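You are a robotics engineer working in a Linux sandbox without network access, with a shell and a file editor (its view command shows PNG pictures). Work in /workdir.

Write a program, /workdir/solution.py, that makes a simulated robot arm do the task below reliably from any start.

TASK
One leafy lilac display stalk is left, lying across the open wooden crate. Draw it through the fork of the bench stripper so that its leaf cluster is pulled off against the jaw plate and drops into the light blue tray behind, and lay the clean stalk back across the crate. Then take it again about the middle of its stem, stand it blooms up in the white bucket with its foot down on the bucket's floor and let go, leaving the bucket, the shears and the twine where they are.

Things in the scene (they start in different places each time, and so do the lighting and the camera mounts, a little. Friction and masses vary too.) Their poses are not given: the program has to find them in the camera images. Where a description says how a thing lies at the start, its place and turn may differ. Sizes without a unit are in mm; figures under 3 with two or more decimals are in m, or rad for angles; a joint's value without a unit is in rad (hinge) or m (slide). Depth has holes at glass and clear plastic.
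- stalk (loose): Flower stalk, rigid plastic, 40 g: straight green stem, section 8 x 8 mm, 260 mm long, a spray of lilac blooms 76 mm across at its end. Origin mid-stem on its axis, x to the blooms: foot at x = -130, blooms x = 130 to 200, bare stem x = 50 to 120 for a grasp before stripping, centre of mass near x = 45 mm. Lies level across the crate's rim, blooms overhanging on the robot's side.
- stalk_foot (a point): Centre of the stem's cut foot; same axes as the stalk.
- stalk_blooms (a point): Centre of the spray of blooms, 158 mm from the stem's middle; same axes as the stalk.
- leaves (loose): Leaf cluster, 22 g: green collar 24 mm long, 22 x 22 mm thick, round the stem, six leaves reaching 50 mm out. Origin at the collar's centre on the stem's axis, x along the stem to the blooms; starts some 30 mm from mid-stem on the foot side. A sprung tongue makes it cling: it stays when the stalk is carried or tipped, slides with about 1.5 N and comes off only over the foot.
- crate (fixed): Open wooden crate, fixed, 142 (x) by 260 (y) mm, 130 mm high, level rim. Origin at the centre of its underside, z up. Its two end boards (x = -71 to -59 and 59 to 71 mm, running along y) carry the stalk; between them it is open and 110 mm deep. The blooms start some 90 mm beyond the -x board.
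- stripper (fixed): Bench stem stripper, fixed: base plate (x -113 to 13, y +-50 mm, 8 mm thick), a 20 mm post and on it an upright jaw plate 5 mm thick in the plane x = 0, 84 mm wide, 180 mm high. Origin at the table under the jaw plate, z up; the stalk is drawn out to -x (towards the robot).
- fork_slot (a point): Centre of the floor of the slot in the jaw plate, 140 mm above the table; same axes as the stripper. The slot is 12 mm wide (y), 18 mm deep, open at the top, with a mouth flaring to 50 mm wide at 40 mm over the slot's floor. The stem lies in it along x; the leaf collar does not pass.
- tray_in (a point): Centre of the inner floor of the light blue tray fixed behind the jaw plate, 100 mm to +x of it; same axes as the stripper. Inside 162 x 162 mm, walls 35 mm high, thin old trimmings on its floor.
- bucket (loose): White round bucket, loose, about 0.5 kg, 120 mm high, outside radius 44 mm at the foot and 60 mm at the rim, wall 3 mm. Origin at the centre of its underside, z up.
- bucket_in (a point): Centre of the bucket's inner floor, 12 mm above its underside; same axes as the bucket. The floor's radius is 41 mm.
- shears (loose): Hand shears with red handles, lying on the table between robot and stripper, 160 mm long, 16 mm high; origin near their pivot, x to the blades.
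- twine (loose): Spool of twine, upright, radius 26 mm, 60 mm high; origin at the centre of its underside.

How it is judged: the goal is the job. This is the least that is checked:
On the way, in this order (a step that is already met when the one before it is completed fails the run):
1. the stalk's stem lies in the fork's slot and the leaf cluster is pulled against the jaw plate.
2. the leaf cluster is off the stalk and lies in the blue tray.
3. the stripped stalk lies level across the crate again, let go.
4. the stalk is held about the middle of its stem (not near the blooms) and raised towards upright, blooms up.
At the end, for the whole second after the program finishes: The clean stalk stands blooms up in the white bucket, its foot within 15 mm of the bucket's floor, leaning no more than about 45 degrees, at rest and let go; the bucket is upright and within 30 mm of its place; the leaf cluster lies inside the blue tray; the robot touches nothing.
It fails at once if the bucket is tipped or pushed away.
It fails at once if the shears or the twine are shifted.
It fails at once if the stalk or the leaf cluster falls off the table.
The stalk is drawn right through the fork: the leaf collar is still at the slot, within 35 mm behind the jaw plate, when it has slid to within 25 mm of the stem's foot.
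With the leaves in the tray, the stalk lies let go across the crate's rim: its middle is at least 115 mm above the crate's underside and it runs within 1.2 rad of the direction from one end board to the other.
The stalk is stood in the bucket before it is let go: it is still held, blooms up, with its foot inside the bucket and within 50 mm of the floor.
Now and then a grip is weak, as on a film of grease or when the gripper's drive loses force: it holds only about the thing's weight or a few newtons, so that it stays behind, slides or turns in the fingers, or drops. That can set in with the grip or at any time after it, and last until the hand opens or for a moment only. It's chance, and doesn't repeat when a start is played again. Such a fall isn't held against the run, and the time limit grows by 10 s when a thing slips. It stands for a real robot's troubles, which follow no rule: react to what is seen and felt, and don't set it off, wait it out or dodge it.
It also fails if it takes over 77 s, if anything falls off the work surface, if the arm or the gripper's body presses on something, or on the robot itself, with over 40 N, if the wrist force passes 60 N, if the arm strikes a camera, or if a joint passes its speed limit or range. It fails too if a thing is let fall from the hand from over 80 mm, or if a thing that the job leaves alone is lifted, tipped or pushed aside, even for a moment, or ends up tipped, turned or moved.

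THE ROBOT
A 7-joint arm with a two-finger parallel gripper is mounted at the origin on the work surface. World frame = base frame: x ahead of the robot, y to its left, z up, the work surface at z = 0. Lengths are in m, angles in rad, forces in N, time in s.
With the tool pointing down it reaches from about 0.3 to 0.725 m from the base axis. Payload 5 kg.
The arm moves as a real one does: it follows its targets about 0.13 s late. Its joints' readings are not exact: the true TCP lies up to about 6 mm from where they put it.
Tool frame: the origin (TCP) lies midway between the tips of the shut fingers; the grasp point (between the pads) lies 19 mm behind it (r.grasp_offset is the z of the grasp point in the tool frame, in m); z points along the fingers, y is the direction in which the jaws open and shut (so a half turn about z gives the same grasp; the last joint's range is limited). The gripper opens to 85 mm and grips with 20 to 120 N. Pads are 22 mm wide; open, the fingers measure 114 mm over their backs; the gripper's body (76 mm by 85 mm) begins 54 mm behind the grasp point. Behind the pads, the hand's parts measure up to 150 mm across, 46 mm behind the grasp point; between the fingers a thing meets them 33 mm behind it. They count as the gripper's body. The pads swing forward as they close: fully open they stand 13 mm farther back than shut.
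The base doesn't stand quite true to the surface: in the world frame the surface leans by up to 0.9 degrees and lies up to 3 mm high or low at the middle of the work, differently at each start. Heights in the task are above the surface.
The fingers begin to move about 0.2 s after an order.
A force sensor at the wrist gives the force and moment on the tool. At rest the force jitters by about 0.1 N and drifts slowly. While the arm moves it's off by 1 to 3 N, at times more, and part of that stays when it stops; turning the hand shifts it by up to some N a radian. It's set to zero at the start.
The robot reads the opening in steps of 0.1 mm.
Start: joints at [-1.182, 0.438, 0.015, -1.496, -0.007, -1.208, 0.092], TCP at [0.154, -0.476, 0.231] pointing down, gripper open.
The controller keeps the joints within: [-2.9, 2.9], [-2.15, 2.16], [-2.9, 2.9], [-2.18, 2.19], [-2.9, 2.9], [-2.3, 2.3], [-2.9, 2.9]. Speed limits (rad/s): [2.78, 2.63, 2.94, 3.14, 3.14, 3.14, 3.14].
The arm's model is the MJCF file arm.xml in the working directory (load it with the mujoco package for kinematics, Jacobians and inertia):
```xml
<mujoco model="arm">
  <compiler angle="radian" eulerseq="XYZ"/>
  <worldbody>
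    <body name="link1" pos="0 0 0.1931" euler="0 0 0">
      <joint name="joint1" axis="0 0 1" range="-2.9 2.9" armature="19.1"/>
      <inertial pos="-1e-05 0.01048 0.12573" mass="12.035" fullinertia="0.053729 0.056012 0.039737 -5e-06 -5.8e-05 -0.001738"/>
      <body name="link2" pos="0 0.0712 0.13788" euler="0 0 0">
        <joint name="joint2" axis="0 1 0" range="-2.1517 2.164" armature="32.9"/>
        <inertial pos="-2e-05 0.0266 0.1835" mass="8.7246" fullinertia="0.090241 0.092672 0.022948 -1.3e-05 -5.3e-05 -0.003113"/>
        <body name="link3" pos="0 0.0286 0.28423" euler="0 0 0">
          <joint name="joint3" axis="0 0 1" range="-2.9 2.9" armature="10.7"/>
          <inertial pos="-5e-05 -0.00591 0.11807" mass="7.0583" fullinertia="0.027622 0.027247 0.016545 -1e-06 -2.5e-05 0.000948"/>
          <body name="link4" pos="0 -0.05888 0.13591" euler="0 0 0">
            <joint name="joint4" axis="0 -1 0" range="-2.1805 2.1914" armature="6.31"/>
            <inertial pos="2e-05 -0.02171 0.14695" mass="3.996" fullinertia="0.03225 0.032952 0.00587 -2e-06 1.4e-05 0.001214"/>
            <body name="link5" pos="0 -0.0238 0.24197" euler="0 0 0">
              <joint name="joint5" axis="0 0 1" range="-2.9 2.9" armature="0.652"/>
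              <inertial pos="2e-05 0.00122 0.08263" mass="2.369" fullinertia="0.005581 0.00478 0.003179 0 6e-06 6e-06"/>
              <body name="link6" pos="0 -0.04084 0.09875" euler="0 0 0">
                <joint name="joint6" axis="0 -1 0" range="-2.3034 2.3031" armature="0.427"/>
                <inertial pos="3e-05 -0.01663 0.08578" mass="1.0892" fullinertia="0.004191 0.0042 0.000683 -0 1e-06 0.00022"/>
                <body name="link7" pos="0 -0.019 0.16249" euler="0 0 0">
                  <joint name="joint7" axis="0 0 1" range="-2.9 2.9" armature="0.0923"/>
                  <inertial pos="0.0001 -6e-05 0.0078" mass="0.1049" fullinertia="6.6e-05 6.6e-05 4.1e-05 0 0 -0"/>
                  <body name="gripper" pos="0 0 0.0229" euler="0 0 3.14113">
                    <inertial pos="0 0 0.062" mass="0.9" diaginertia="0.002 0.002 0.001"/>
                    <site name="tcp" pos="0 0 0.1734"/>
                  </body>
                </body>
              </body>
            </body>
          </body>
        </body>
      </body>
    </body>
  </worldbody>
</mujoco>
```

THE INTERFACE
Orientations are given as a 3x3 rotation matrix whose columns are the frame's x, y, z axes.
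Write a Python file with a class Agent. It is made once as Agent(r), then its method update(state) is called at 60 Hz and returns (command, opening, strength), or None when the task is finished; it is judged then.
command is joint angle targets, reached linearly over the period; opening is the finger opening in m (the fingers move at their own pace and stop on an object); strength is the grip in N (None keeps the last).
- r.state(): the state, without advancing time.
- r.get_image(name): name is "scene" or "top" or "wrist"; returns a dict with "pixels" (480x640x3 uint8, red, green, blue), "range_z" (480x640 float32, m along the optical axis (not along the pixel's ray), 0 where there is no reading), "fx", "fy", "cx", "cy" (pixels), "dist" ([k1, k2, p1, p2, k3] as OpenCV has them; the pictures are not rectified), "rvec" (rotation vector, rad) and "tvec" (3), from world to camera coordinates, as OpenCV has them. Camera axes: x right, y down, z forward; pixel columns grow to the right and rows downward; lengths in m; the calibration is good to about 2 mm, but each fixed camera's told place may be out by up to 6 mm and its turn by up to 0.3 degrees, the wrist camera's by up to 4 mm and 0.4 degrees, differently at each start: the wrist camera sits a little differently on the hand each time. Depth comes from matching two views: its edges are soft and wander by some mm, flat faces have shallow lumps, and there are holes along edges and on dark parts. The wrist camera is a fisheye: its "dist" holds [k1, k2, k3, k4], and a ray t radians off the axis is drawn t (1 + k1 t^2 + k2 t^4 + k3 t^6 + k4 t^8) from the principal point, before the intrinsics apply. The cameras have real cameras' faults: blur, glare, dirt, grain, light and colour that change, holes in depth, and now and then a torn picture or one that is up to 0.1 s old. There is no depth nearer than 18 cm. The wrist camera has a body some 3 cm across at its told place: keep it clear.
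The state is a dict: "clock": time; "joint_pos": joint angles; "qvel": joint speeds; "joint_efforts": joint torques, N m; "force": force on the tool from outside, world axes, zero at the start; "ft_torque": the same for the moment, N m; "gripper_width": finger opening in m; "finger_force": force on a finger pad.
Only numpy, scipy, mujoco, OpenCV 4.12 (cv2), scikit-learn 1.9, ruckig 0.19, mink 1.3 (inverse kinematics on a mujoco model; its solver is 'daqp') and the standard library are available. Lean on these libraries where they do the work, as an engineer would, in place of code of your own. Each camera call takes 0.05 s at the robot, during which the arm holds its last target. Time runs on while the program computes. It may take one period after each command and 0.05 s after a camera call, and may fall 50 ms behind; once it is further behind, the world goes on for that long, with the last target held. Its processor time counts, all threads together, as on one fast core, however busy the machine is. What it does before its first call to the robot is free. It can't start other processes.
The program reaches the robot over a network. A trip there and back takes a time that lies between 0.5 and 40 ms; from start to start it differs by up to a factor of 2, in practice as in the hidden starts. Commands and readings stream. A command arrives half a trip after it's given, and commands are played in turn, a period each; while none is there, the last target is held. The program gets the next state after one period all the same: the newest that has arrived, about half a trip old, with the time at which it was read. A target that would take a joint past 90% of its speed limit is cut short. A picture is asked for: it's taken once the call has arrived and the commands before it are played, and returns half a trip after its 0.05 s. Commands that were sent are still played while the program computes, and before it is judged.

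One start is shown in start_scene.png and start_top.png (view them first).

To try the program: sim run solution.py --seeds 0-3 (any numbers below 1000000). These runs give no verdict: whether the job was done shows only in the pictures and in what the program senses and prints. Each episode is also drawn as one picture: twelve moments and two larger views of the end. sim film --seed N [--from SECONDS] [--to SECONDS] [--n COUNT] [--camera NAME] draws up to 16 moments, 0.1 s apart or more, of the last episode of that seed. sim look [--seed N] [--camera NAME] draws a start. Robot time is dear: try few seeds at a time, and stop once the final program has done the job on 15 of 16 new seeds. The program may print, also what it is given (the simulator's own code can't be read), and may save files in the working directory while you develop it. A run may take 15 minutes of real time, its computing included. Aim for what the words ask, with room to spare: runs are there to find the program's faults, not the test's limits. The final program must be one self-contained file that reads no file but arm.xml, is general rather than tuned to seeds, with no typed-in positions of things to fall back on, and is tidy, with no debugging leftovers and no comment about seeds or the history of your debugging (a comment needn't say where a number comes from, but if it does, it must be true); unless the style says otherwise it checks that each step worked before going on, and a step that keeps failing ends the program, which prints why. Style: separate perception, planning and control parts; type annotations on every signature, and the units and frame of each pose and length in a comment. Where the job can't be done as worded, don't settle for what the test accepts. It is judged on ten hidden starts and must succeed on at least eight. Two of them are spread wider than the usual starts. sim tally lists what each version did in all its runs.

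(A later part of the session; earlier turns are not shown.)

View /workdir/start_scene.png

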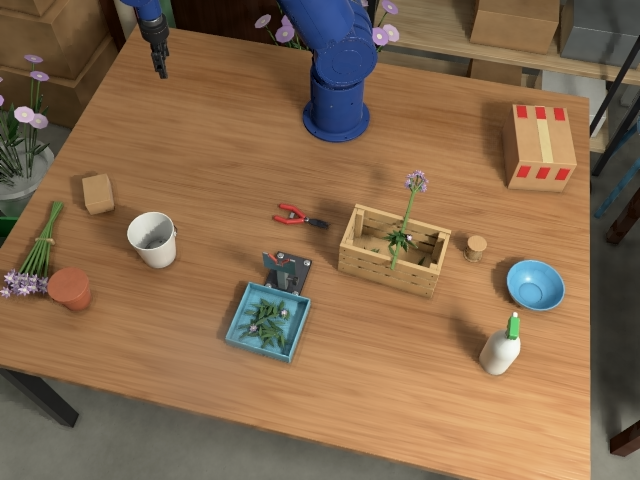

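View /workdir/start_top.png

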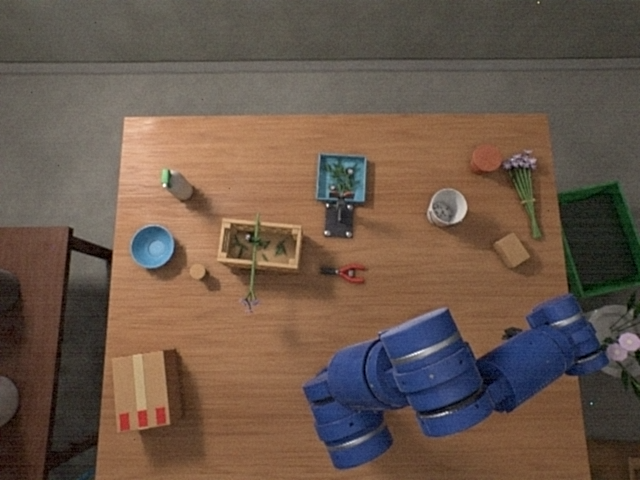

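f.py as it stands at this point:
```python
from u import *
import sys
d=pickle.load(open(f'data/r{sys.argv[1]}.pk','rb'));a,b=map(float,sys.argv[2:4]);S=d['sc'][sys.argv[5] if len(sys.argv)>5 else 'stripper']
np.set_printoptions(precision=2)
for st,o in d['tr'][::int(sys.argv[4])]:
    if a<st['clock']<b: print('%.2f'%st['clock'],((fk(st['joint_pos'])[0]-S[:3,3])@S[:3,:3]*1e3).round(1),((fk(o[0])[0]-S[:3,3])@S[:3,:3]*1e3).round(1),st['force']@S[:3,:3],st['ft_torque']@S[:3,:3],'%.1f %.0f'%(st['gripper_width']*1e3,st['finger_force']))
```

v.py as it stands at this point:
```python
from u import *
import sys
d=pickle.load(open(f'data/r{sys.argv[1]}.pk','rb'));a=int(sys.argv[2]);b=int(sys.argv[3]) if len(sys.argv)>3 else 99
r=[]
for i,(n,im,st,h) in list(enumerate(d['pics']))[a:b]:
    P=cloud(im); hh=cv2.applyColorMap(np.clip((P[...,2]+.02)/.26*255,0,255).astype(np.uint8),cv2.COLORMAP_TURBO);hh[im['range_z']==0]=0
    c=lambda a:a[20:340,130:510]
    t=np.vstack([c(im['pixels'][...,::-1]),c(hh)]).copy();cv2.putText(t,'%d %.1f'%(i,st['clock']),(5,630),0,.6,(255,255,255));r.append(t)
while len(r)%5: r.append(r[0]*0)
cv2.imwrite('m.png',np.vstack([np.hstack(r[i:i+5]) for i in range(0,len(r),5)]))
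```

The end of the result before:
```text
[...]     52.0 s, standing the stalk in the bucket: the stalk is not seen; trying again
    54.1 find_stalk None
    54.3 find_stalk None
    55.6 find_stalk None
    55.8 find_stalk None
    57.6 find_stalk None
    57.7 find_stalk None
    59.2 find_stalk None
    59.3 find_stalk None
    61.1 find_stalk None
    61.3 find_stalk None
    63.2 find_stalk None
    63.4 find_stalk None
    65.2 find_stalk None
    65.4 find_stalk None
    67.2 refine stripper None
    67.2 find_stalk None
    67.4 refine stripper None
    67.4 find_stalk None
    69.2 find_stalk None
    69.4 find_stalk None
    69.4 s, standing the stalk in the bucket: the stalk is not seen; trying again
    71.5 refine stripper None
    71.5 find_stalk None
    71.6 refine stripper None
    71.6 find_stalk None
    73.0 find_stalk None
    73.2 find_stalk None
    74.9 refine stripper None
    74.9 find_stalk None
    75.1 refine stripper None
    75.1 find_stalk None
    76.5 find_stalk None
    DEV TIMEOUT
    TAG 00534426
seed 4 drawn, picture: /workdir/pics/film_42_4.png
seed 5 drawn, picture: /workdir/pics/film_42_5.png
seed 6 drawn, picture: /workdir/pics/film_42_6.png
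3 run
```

```bash
cd /workdir; python3 f.py 4 39.8 41.3 5 bucket; echo; python3 f.py 4 47 48.6 6 crate; echo;  python3 f.py 4 53.2 54.5 6 crate; echo; python3 f.py 4 59 61.5 8 crate; cat > v2.py <<'E'
s=open('v.py').read().replace("list(enumerate(d['pics']))[a:b]","[min(enumerate(d['pics']),key=lambda p:abs(p[1][2]['clock']-float(t))) for t in sys.argv[2:]]").replace(";a=int(sys.argv[2]);b=int(sys.argv[3]) if len(sys.argv)>3 else 99","")
exec(s)
E
python3 v2.py 4 42.5 45.5 50.3 56.2; cp m.png m1.png;python3 v2.py 5 13.7 20 23 25.3 49.5; cp m.png m2.png; python3 v2.py 6 36.4 37.9 39.8 42 46; python3 -c "
import cv2,numpy as np
cv2.imwrite('m.png',np.vstack([cv2.imread(f) for f in('m1.png','m2.png','m.png')]))"
```

View /workdir/m.png

```text
39.88 [ 16.7 -38.4 318.9] [ 19.2 -42.4 296.8] [ 2.63  4.81 -1.24] [0.57 0.3  0.13] 7.4 31
39.96 [ 17.3 -39.1 308. ] [ 20.1 -43.  286.1] [ 2.99  4.04 -0.98] [0.58 0.3  0.16] 7.4 31
40.04 [ 18.6 -41.1 297.5] [ 21.  -43.6 275.3] [ 3.37  4.38 -1.38] [0.55 0.3  0.16] 7.4 31
40.12 [ 20.  -42.8 287.1] [ 21.9 -44.2 264.5] [ 2.95  3.37 -0.95] [0.51 0.25 0.15] 8.7 0
40.21 [ 21.1 -43.6 276.4] [ 22.8 -44.8 253.7] [ 3.17  3.84 -1.58] [0.52 0.25 0.16] 14.0 0
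40.29 [ 21.8 -43.9 265.2] [ 23.7 -45.4 242.9] [ 3.3   4.46 -2.17] [0.65 0.29 0.19] 14.0 0
40.38 [ 22.7 -44.5 254.6] [ 24.6 -46.  232.2] [ 3.41  4.17 -0.5 ] [0.52 0.27 0.15] 14.0 0
40.46 [ 23.6 -45.2 243.9] [ 25.5 -46.6 221.4] [ 3.7   3.03 -1.35] [0.61 0.24 0.25] 8.1 1
40.54 [ 24.6 -45.9 233.1] [ 26.4 -47.3 210.6] [ 3.24  3.97 -1.83] [0.55 0.28 0.15] 6.2 27
40.62 [ 25.5 -47.  222.8] [ 27.1 -47.7 202.5] [10.05 -3.74 24.25] [-3.91 -2.64  0.23] 6.2 29
40.71 [ 26.8 -51.  215.3] [ 26.3 -47.1 212.8] [ 8.64 -4.88 20.48] [-3.03 -1.95  0.11] 6.2 29
40.79 [ 27.6 -50.7 207.5] [ 25.3 -46.5 223.5] [3.13 2.95 1.31] [0.27 0.05 0.15] 6.2 29
40.88 [ 27.6 -50.8 207.5] [ 24.4 -45.9 234.3] [4.33 3.21 1.24] [0.39 0.06 0.17] 6.2 29
40.96 [ 26.4 -52.8 213.6] [ 24.3 -45.8 236.5] [ 3.14  4.03 -2.09] [0.66 0.36 0.13] 6.2 28
41.04 [ 26.5 -51.8 225.8] [ 24.3 -45.8 236.5] [ 3.17  3.87 -1.01] [0.5  0.25 0.15] 6.2 27
41.12 [ 26.6 -48.5 234.2] [ 24.3 -45.8 236.5] [ 2.73  4.69 -1.08] [0.54 0.26 0.16] 6.2 28
41.21 [ 26.  -47.4 236.8] [ 24.3 -45.8 236.5] [ 3.03  3.75 -1.23] [0.54 0.28 0.14] 6.2 28
41.29 [ 25.6 -47.5 236.9] [ 24.3 -45.8 236.5] [ 3.39  3.78 -1.16] [0.55 0.27 0.17] 6.2 28

47.04 [-26.1  -4.3 147.3] [-26.9  -4.3 140.9] [ 1.5  -0.41 -0.26] [0.01 0.33 0.  ] 6.2 27
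47.14 [-26.1  -4.5 145.6] [-26.9  -4.3 136.9] [ 0.97 -0.77  0.71] [-0.01  0.32  0.01] 6.2 27
47.24 [-26.1  -4.3 141.3] [-26.9  -4.3 132.9] [ 3.57 -0.96  1.02] [-0.02 -0.18 -0.  ] 6.2 27
47.34 [-25.8  -4.1 136.6] [-26.9  -4.3 129.1] [ 6.45 -0.4   1.09] [-0.01 -0.74  0.02] 6.2 27
47.44 [-25.8  -4.3 132.5] [-26.9  -4.3 127. ] [ 0.01  1.51 17.88] [ 0.24 -0.7   0.11] 6.1 30
47.54 [-26.   -4.7 129.8] [-26.9  -4.3 136.2] [-4.27  1.25 21.53] [ 0.33 -0.21  0.15] 6.1 31
47.64 [-26.3  -4.5 129.1] [-26.9  -4.3 136.2] [ 9.17  0.29 -6.7 ] [ 0.2  -0.69  0.11] 6.1 28
47.74 [-26.4  -4.5 129.1] [-26.9  -4.3 136.2] [12.24 -1.27  8.54] [-0.16 -2.23 -0.  ] 6.1 30
47.84 [-29.   -4.  127.9] [-26.9  -4.3 136.2] [ 1.75  0.07 -0.29] [0.02 0.24 0.02] 16.9 0
47.94 [-29.9  -3.8 128.3] [-26.9  -4.3 136.2] [ 1.66 -0.25  0.18] [-0.01  0.22  0.01] 31.8 0
48.04 [-29.2  -3.7 131. ] [-26.9  -4.3 136.2] [ 1.19 -0.26  0.6 ] [-0.    0.21  0.01] 40.0 0
48.14 [-27.5  -3.7 134. ] [-26.9  -4.3 136.3] [ 1.24 -0.51  0.2 ] [0.01 0.21 0.01] 40.0 0
48.24 [-26.9  -3.7 135.3] [-27.5  -4.3 137.7] [ 1.71 -0.69  0.2 ] [-0.    0.2   0.01] 40.0 0
48.34 [-27.2  -3.6 135.6] [-29.9  -4.2 143.2] [ 1.74 -0.45 -0.28] [-0.01  0.24  0.02] 40.0 0
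48.44 [-28.   -3.5 138. ] [-33.9  -4.2 152.7] [ 2.29 -0.22 -0.71] [0.   0.25 0.  ] 40.0 0
48.54 [-28.9  -4.1 145.9] [-38.2  -4.1 162.8] [ 2.78 -0.72 -0.66] [-0.01  0.21  0.02] 40.0 0

53.27 [ 53.2  -3.7 127.3] [ 54.5  -3.3 128.4] [-30.82   1.2   32.84] [0.15 1.33 0.01] 36.8 23
53.38 [ 53.2  -3.7 127.2] [ 54.5  -3.3 128.4] [-12.59   0.22  12.63] [ 0.1   1.   -0.02] 39.9 9
53.48 [ 53.2  -3.6 127.2] [ 54.5  -3.3 128.4] [-12.45   0.54  12.86] [ 0.11  0.98 -0.02] 39.9 9
53.58 [ 53.2  -3.7 127.2] [ 53.9  -3.3 129.3] [-12.29   0.34  12.68] [ 0.1   0.97 -0.01] 39.9 9
53.67 [ 53.2  -3.6 127.2] [ 50.7  -3.2 133.4] [-12.34   0.49  12.63] [ 0.11  0.97 -0.02] 39.9 9
53.77 [ 53.2  -3.6 127.3] [ 45.2  -3.2 140.7] [-11.57   0.01   7.82] [ 0.07  1.34 -0.02] 39.9 7
53.88 [ 52.4  -3.6 131. ] [ 48.2  -3.2 136.8] [ 2.03 -0.44 -0.06] [-0.02  0.35 -0.02] 40.0 0
53.98 [ 49.7  -3.5 137.8] [ 52.7  -3.2 130.8] [ 1.53 -0.14  0.46] [-0.    0.39 -0.  ] 40.0 0
54.08 [ 49.9  -3.5 138.5] [ 54.4  -3.3 128.6] [ 1.22 -0.32  0.57] [0.   0.38 0.01] 40.0 0
54.17 [ 52.4  -3.7 134.7] [ 54.4  -3.3 128.6] [ 1.75 -0.86  0.15] [-0.    0.38 -0.  ] 40.0 0
54.27 [ 53.7  -3.8 129.6] [ 54.4  -3.3 128.6] [ 2.02  0.13 -0.2 ] [-0.01  0.39  0.01] 40.0 0
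54.38 [ 53.6  -3.8 127.7] [ 54.4  -3.3 128.6] [-1.34  0.47 11.17] [ 0.03 -0.57  0.11] 40.0 5
54.48 [ 53.7  -3.9 127.8] [ 54.3  -3.3 128.6] [-4.71  0.64  8.23] [0.07 0.35 0.1 ] 40.0 5

59.01 [ 54.   -3.5 127.4] [ 55.6  -3.4 128.4] [-40.1    3.4   37.18] [0.45 2.24 0.29] 38.0 27
59.14 [ 54.   -3.6 127.4] [ 55.6  -3.4 128.4] [-40.12   3.26  37.26] [0.41 2.23 0.28] 38.0 27
59.27 [ 54.   -3.5 127.4] [ 55.6  -3.4 128.4] [-40.24   3.25  37.21] [0.43 2.21 0.27] 38.0 27
59.41 [ 54.   -3.5 127.3] [ 55.6  -3.4 128.4] [-29.63   2.58  26.45] [0.3  1.89 0.18] 39.8 20
59.54 [ 54.   -3.5 127.3] [ 55.6  -3.4 128.4] [-28.08   2.73  24.37] [0.34 1.92 0.18] 40.0 18
59.67 [ 54.   -3.5 127.3] [ 54.9  -3.4 129.2] [-28.03   2.61  24.42] [0.34 1.92 0.2 ] 40.0 18
59.81 [ 54.   -3.5 127.3] [ 50.1  -3.4 135.5] [-28.1    2.91  24.44] [0.33 1.93 0.19] 40.0 18
59.94 [ 53.5  -3.4 129. ] [ 47.2  -3.4 139.3] [ 2.05 -0.46  0.62] [0.02 0.36 0.01] 40.0 0
60.08 [ 50.5  -3.9 136.8] [ 53.7  -3.4 130.8] [ 0.87 -0.28  0.58] [-0.01  0.39  0.  ] 40.0 0
60.21 [ 51.4  -3.9 136.5] [ 55.5  -3.4 128.5] [ 0.72 -0.14  0.64] [-0.01  0.35 -0.01] 40.0 0
60.34 [ 54.7  -3.7 130.7] [ 55.5  -3.4 128.5] [ 1.73 -0.12  0.1 ] [-0.03  0.37  0.02] 40.0 0
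60.48 [ 55.2  -3.8 128.3] [ 55.5  -3.4 128.5] [-16.17   1.43  22.85] [0.14 0.34 0.22] 40.0 14
60.61 [ 55.2  -3.8 128.4] [ 54.9  -3.5 129.3] [-16.31   1.26  23.08] [0.06 0.33 0.2 ] 40.0 14
60.74 [ 55.3  -3.7 128.5] [ 50.3  -3.7 135.2] [-21.5   -0.56  18.59] [-0.27  1.65 -0.11] 40.0 14
60.88 [ 53.1  -0.  130.5] [ 53.7  -3.6 130.7] [ 1.56  0.86 -0.55] [0.06 0.41 0.05] 58.1 0
61.01 [ 55.7  -5.  135.2] [ 55.5  -3.4 128.5] [ 1.86 -0.43  0.5 ] [-0.01  0.3  -0.  ] 76.9 0
61.14 [ 55.1  -3.1 129.5] [ 55.5  -3.4 128.5] [ 1.35 -0.29 -0.32] [0.01 0.42 0.01] 84.9 0
61.27 [ 55.6  -1.6 128. ] [ 55.5  -3.4 128.5] [1.41 0.   0.17] [-0.03  0.39 -0.01] 84.9 0
61.41 [ 56.   -1.8 128.3] [ 55.5  -3.4 128.5] [ 1.45 -0.48 -0.06] [-0.01  0.37 -0.01] 84.9 0
```

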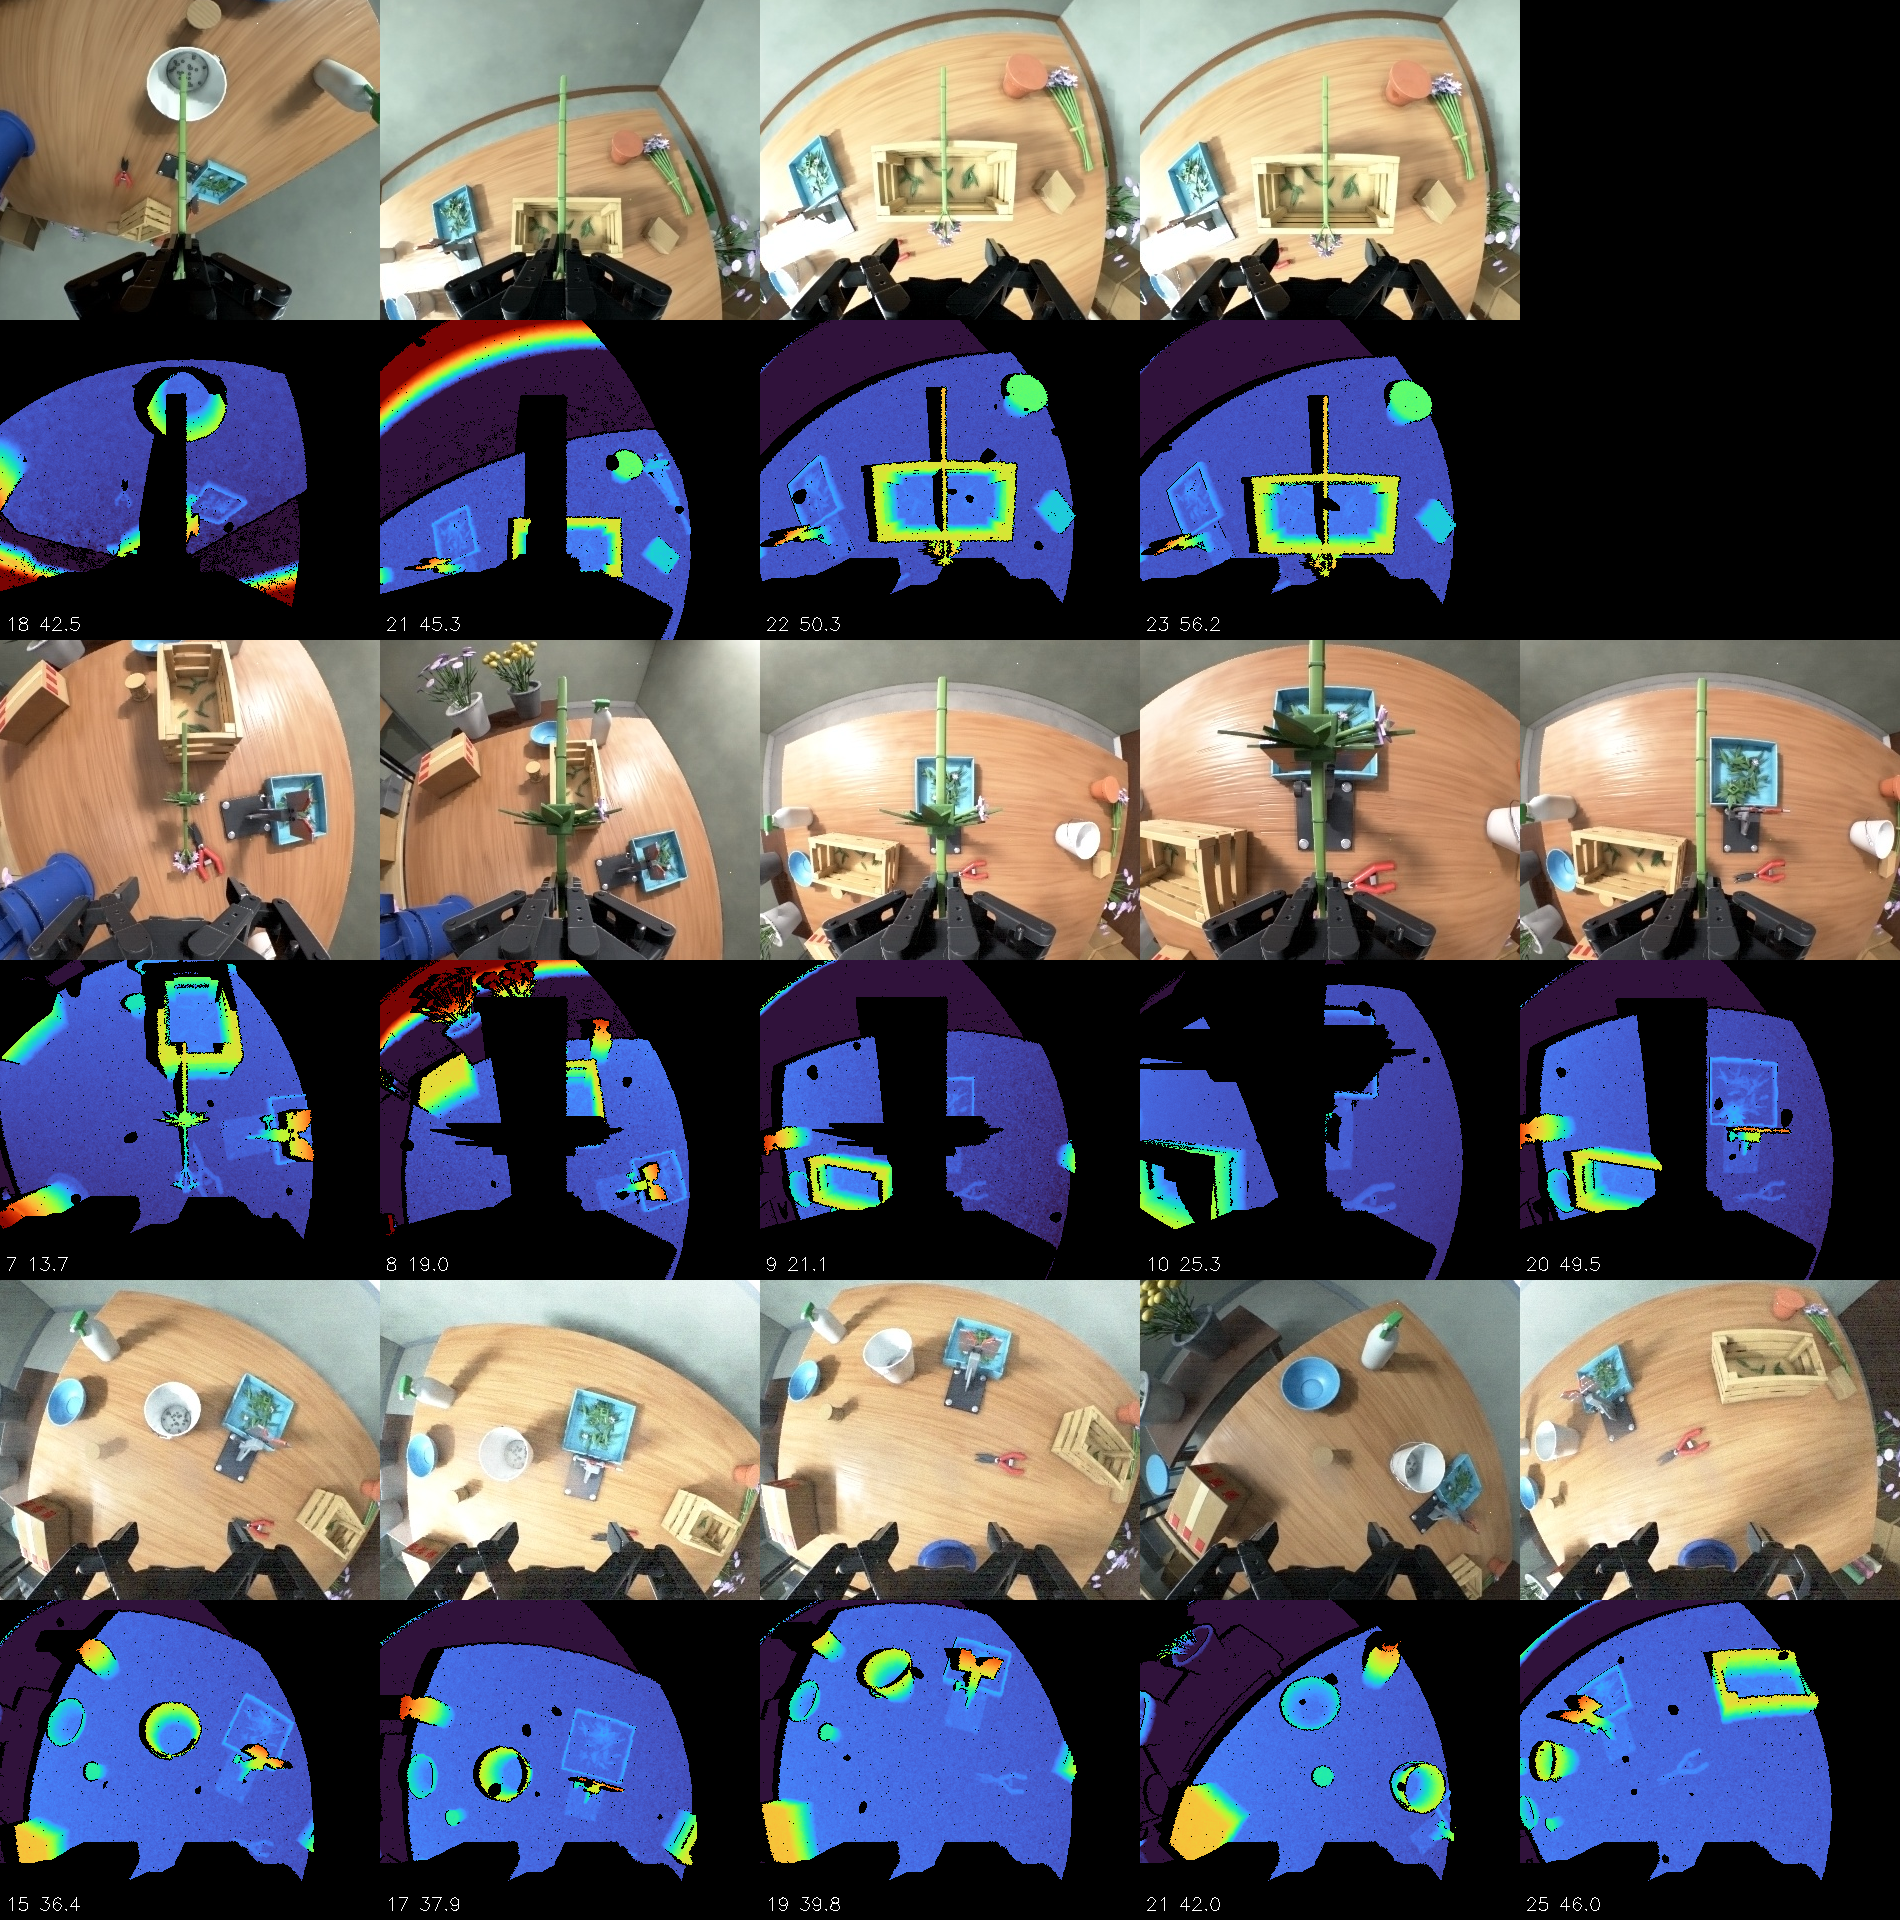

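```bash
cd /workdir; sim film --seed 6 --from 33.1 --to 35.3 --n 12 --camera scene;  cp pics/$(ls -t pics | head -1) p.png; python3 f.py 5 21.8 25.3 8
```

View /workdir/p.png

```text
picture: /workdir/pics/part_7_6.png
21.84 [-51.9  -1.2 286.4] [-52.3  -1.6 238.9] [-0.26 -1.88  0.15] [-0.11  0.12  0.09] 7.2 34
21.98 [-51.9  -2.1 253.4] [-52.1  -1.7 206.8] [-1.69 -2.49 -0.54] [-0.12  0.11  0.07] 7.2 34
22.11 [-51.8  -2.1 220.4] [-52.   -1.7 183.2] [-0.28 -0.66 -1.53] [-0.1   0.14  0.09] 7.2 34
22.24 [-52.4  -2.1 192.9] [-51.9  -1.7 170.8] [-0.71 -1.89 -0.72] [-0.1   0.11  0.09] 7.2 34
22.38 [-52.4  -1.8 175.9] [-51.9  -1.7 168.3] [-1.61 -1.27 -0.63] [-0.09  0.1   0.09] 7.2 34
22.51 [-52.   -1.8 169.8] [-51.9  -1.7 167.8] [-1.65 -2.48 -1.08] [-0.1   0.11  0.08] 7.2 34
22.64 [-51.2  -1.9 169.4] [-51.8  -1.7 164.7] [-1.53 -2.03 -0.51] [-0.11  0.13  0.09] 7.2 34
22.77 [-50.9  -1.6 167.5] [-51.8  -1.7 159.4] [-1.25 -1.93 -0.35] [-0.09  0.13  0.06] 7.2 34
22.91 [-51.5  -1.6 161.8] [-51.8  -1.7 154.1] [-1.8  -1.25 -0.07] [-0.03  0.12  0.12] 7.2 34
23.04 [-51.7  -1.8 155.8] [-51.7  -1.7 148.8] [-3.42 -1.62  8.5 ] [-0.12 -0.    0.11] 7.2 35
23.18 [-51.5  -1.8 150.8] [-51.7  -1.7 143.5] [-3.74 -2.3   8.39] [-0.26  0.01  0.06] 7.2 35
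23.31 [-51.2  -1.8 145.7] [-51.7  -1.7 139.9] [-2.91 -2.61  8.12] [-0.31 -0.21  0.06] 7.2 36
23.44 [-51.3  -2.  141.3] [-51.7  -1.7 139.3] [-1.74 -3.07  8.41] [-0.3  -0.24  0.03] 7.2 36
23.57 [-51.6  -2.  139.5] [-52.   -1.7 139.3] [-3.2  -2.96  8.6 ] [-0.28 -0.09  0.04] 7.2 36
23.71 [-51.7  -2.1 139.2] [-53.8  -1.8 139.3] [-2.78 -2.99  8.69] [-0.34 -0.16  0.02] 7.2 36
23.84 [-52.8  -2.1 137.7] [-57.4  -1.8 139.2] [-0.51 -3.14  9.01] [-0.36 -0.53  0.04] 7.2 36
23.98 [-57.   -2.3 134.1] [-62.8  -1.8 139.2] [-1.15 -3.45  8.86] [-0.36 -0.45  0.03] 7.2 37
24.11 [-62.5  -2.7 132.5] [-69.9  -1.9 139.2] [-0.8  -2.17  5.57] [-0.07 -0.3   0.12] 7.2 36
24.24 [-69.4  -2.7 132.9] [-77.9  -2.  139.1] [-0.4  -1.87 -0.52] [-0.17 -0.09  0.08] 7.2 35
24.38 [-76.7  -2.3 135.8] [-85.9  -2.  139. ] [-0.35 -2.43 -0.76] [-0.14 -0.12  0.06] 7.2 35
24.51 [-83.6  -2.  138.5] [-93.9  -2.1 139. ] [ 0.09 -2.36 -1.1 ] [-0.14 -0.13  0.06] 7.2 35
24.64 [-91.5  -2.1 139. ] [-101.3   -2.2  138.9] [ 0.6  -2.32 -1.03] [-0.17 -0.13  0.02] 7.2 35
24.77 [-99.3  -2.2 138.8] [-107.    -2.2  138.9] [ 0.23 -2.   -0.14] [-0.13 -0.11  0.02] 7.2 35
24.91 [-105.3   -2.1  139. ] [-111.    -2.3  138.9] [ 0.4  -2.21  0.01] [-0.15 -0.18  0.03] 7.2 35
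25.04 [-109.7   -2.2  139.1] [-113.1   -2.3  138.9] [ 0.07 -2.09  0.16] [-0.12 -0.2   0.03] 7.2 35
25.18 [-112.4   -2.2  139. ] [-113.7   -2.3  138.9] [ 0.75 -2.56  0.11] [-0.16 -0.24  0.  ] 7.2 35
```

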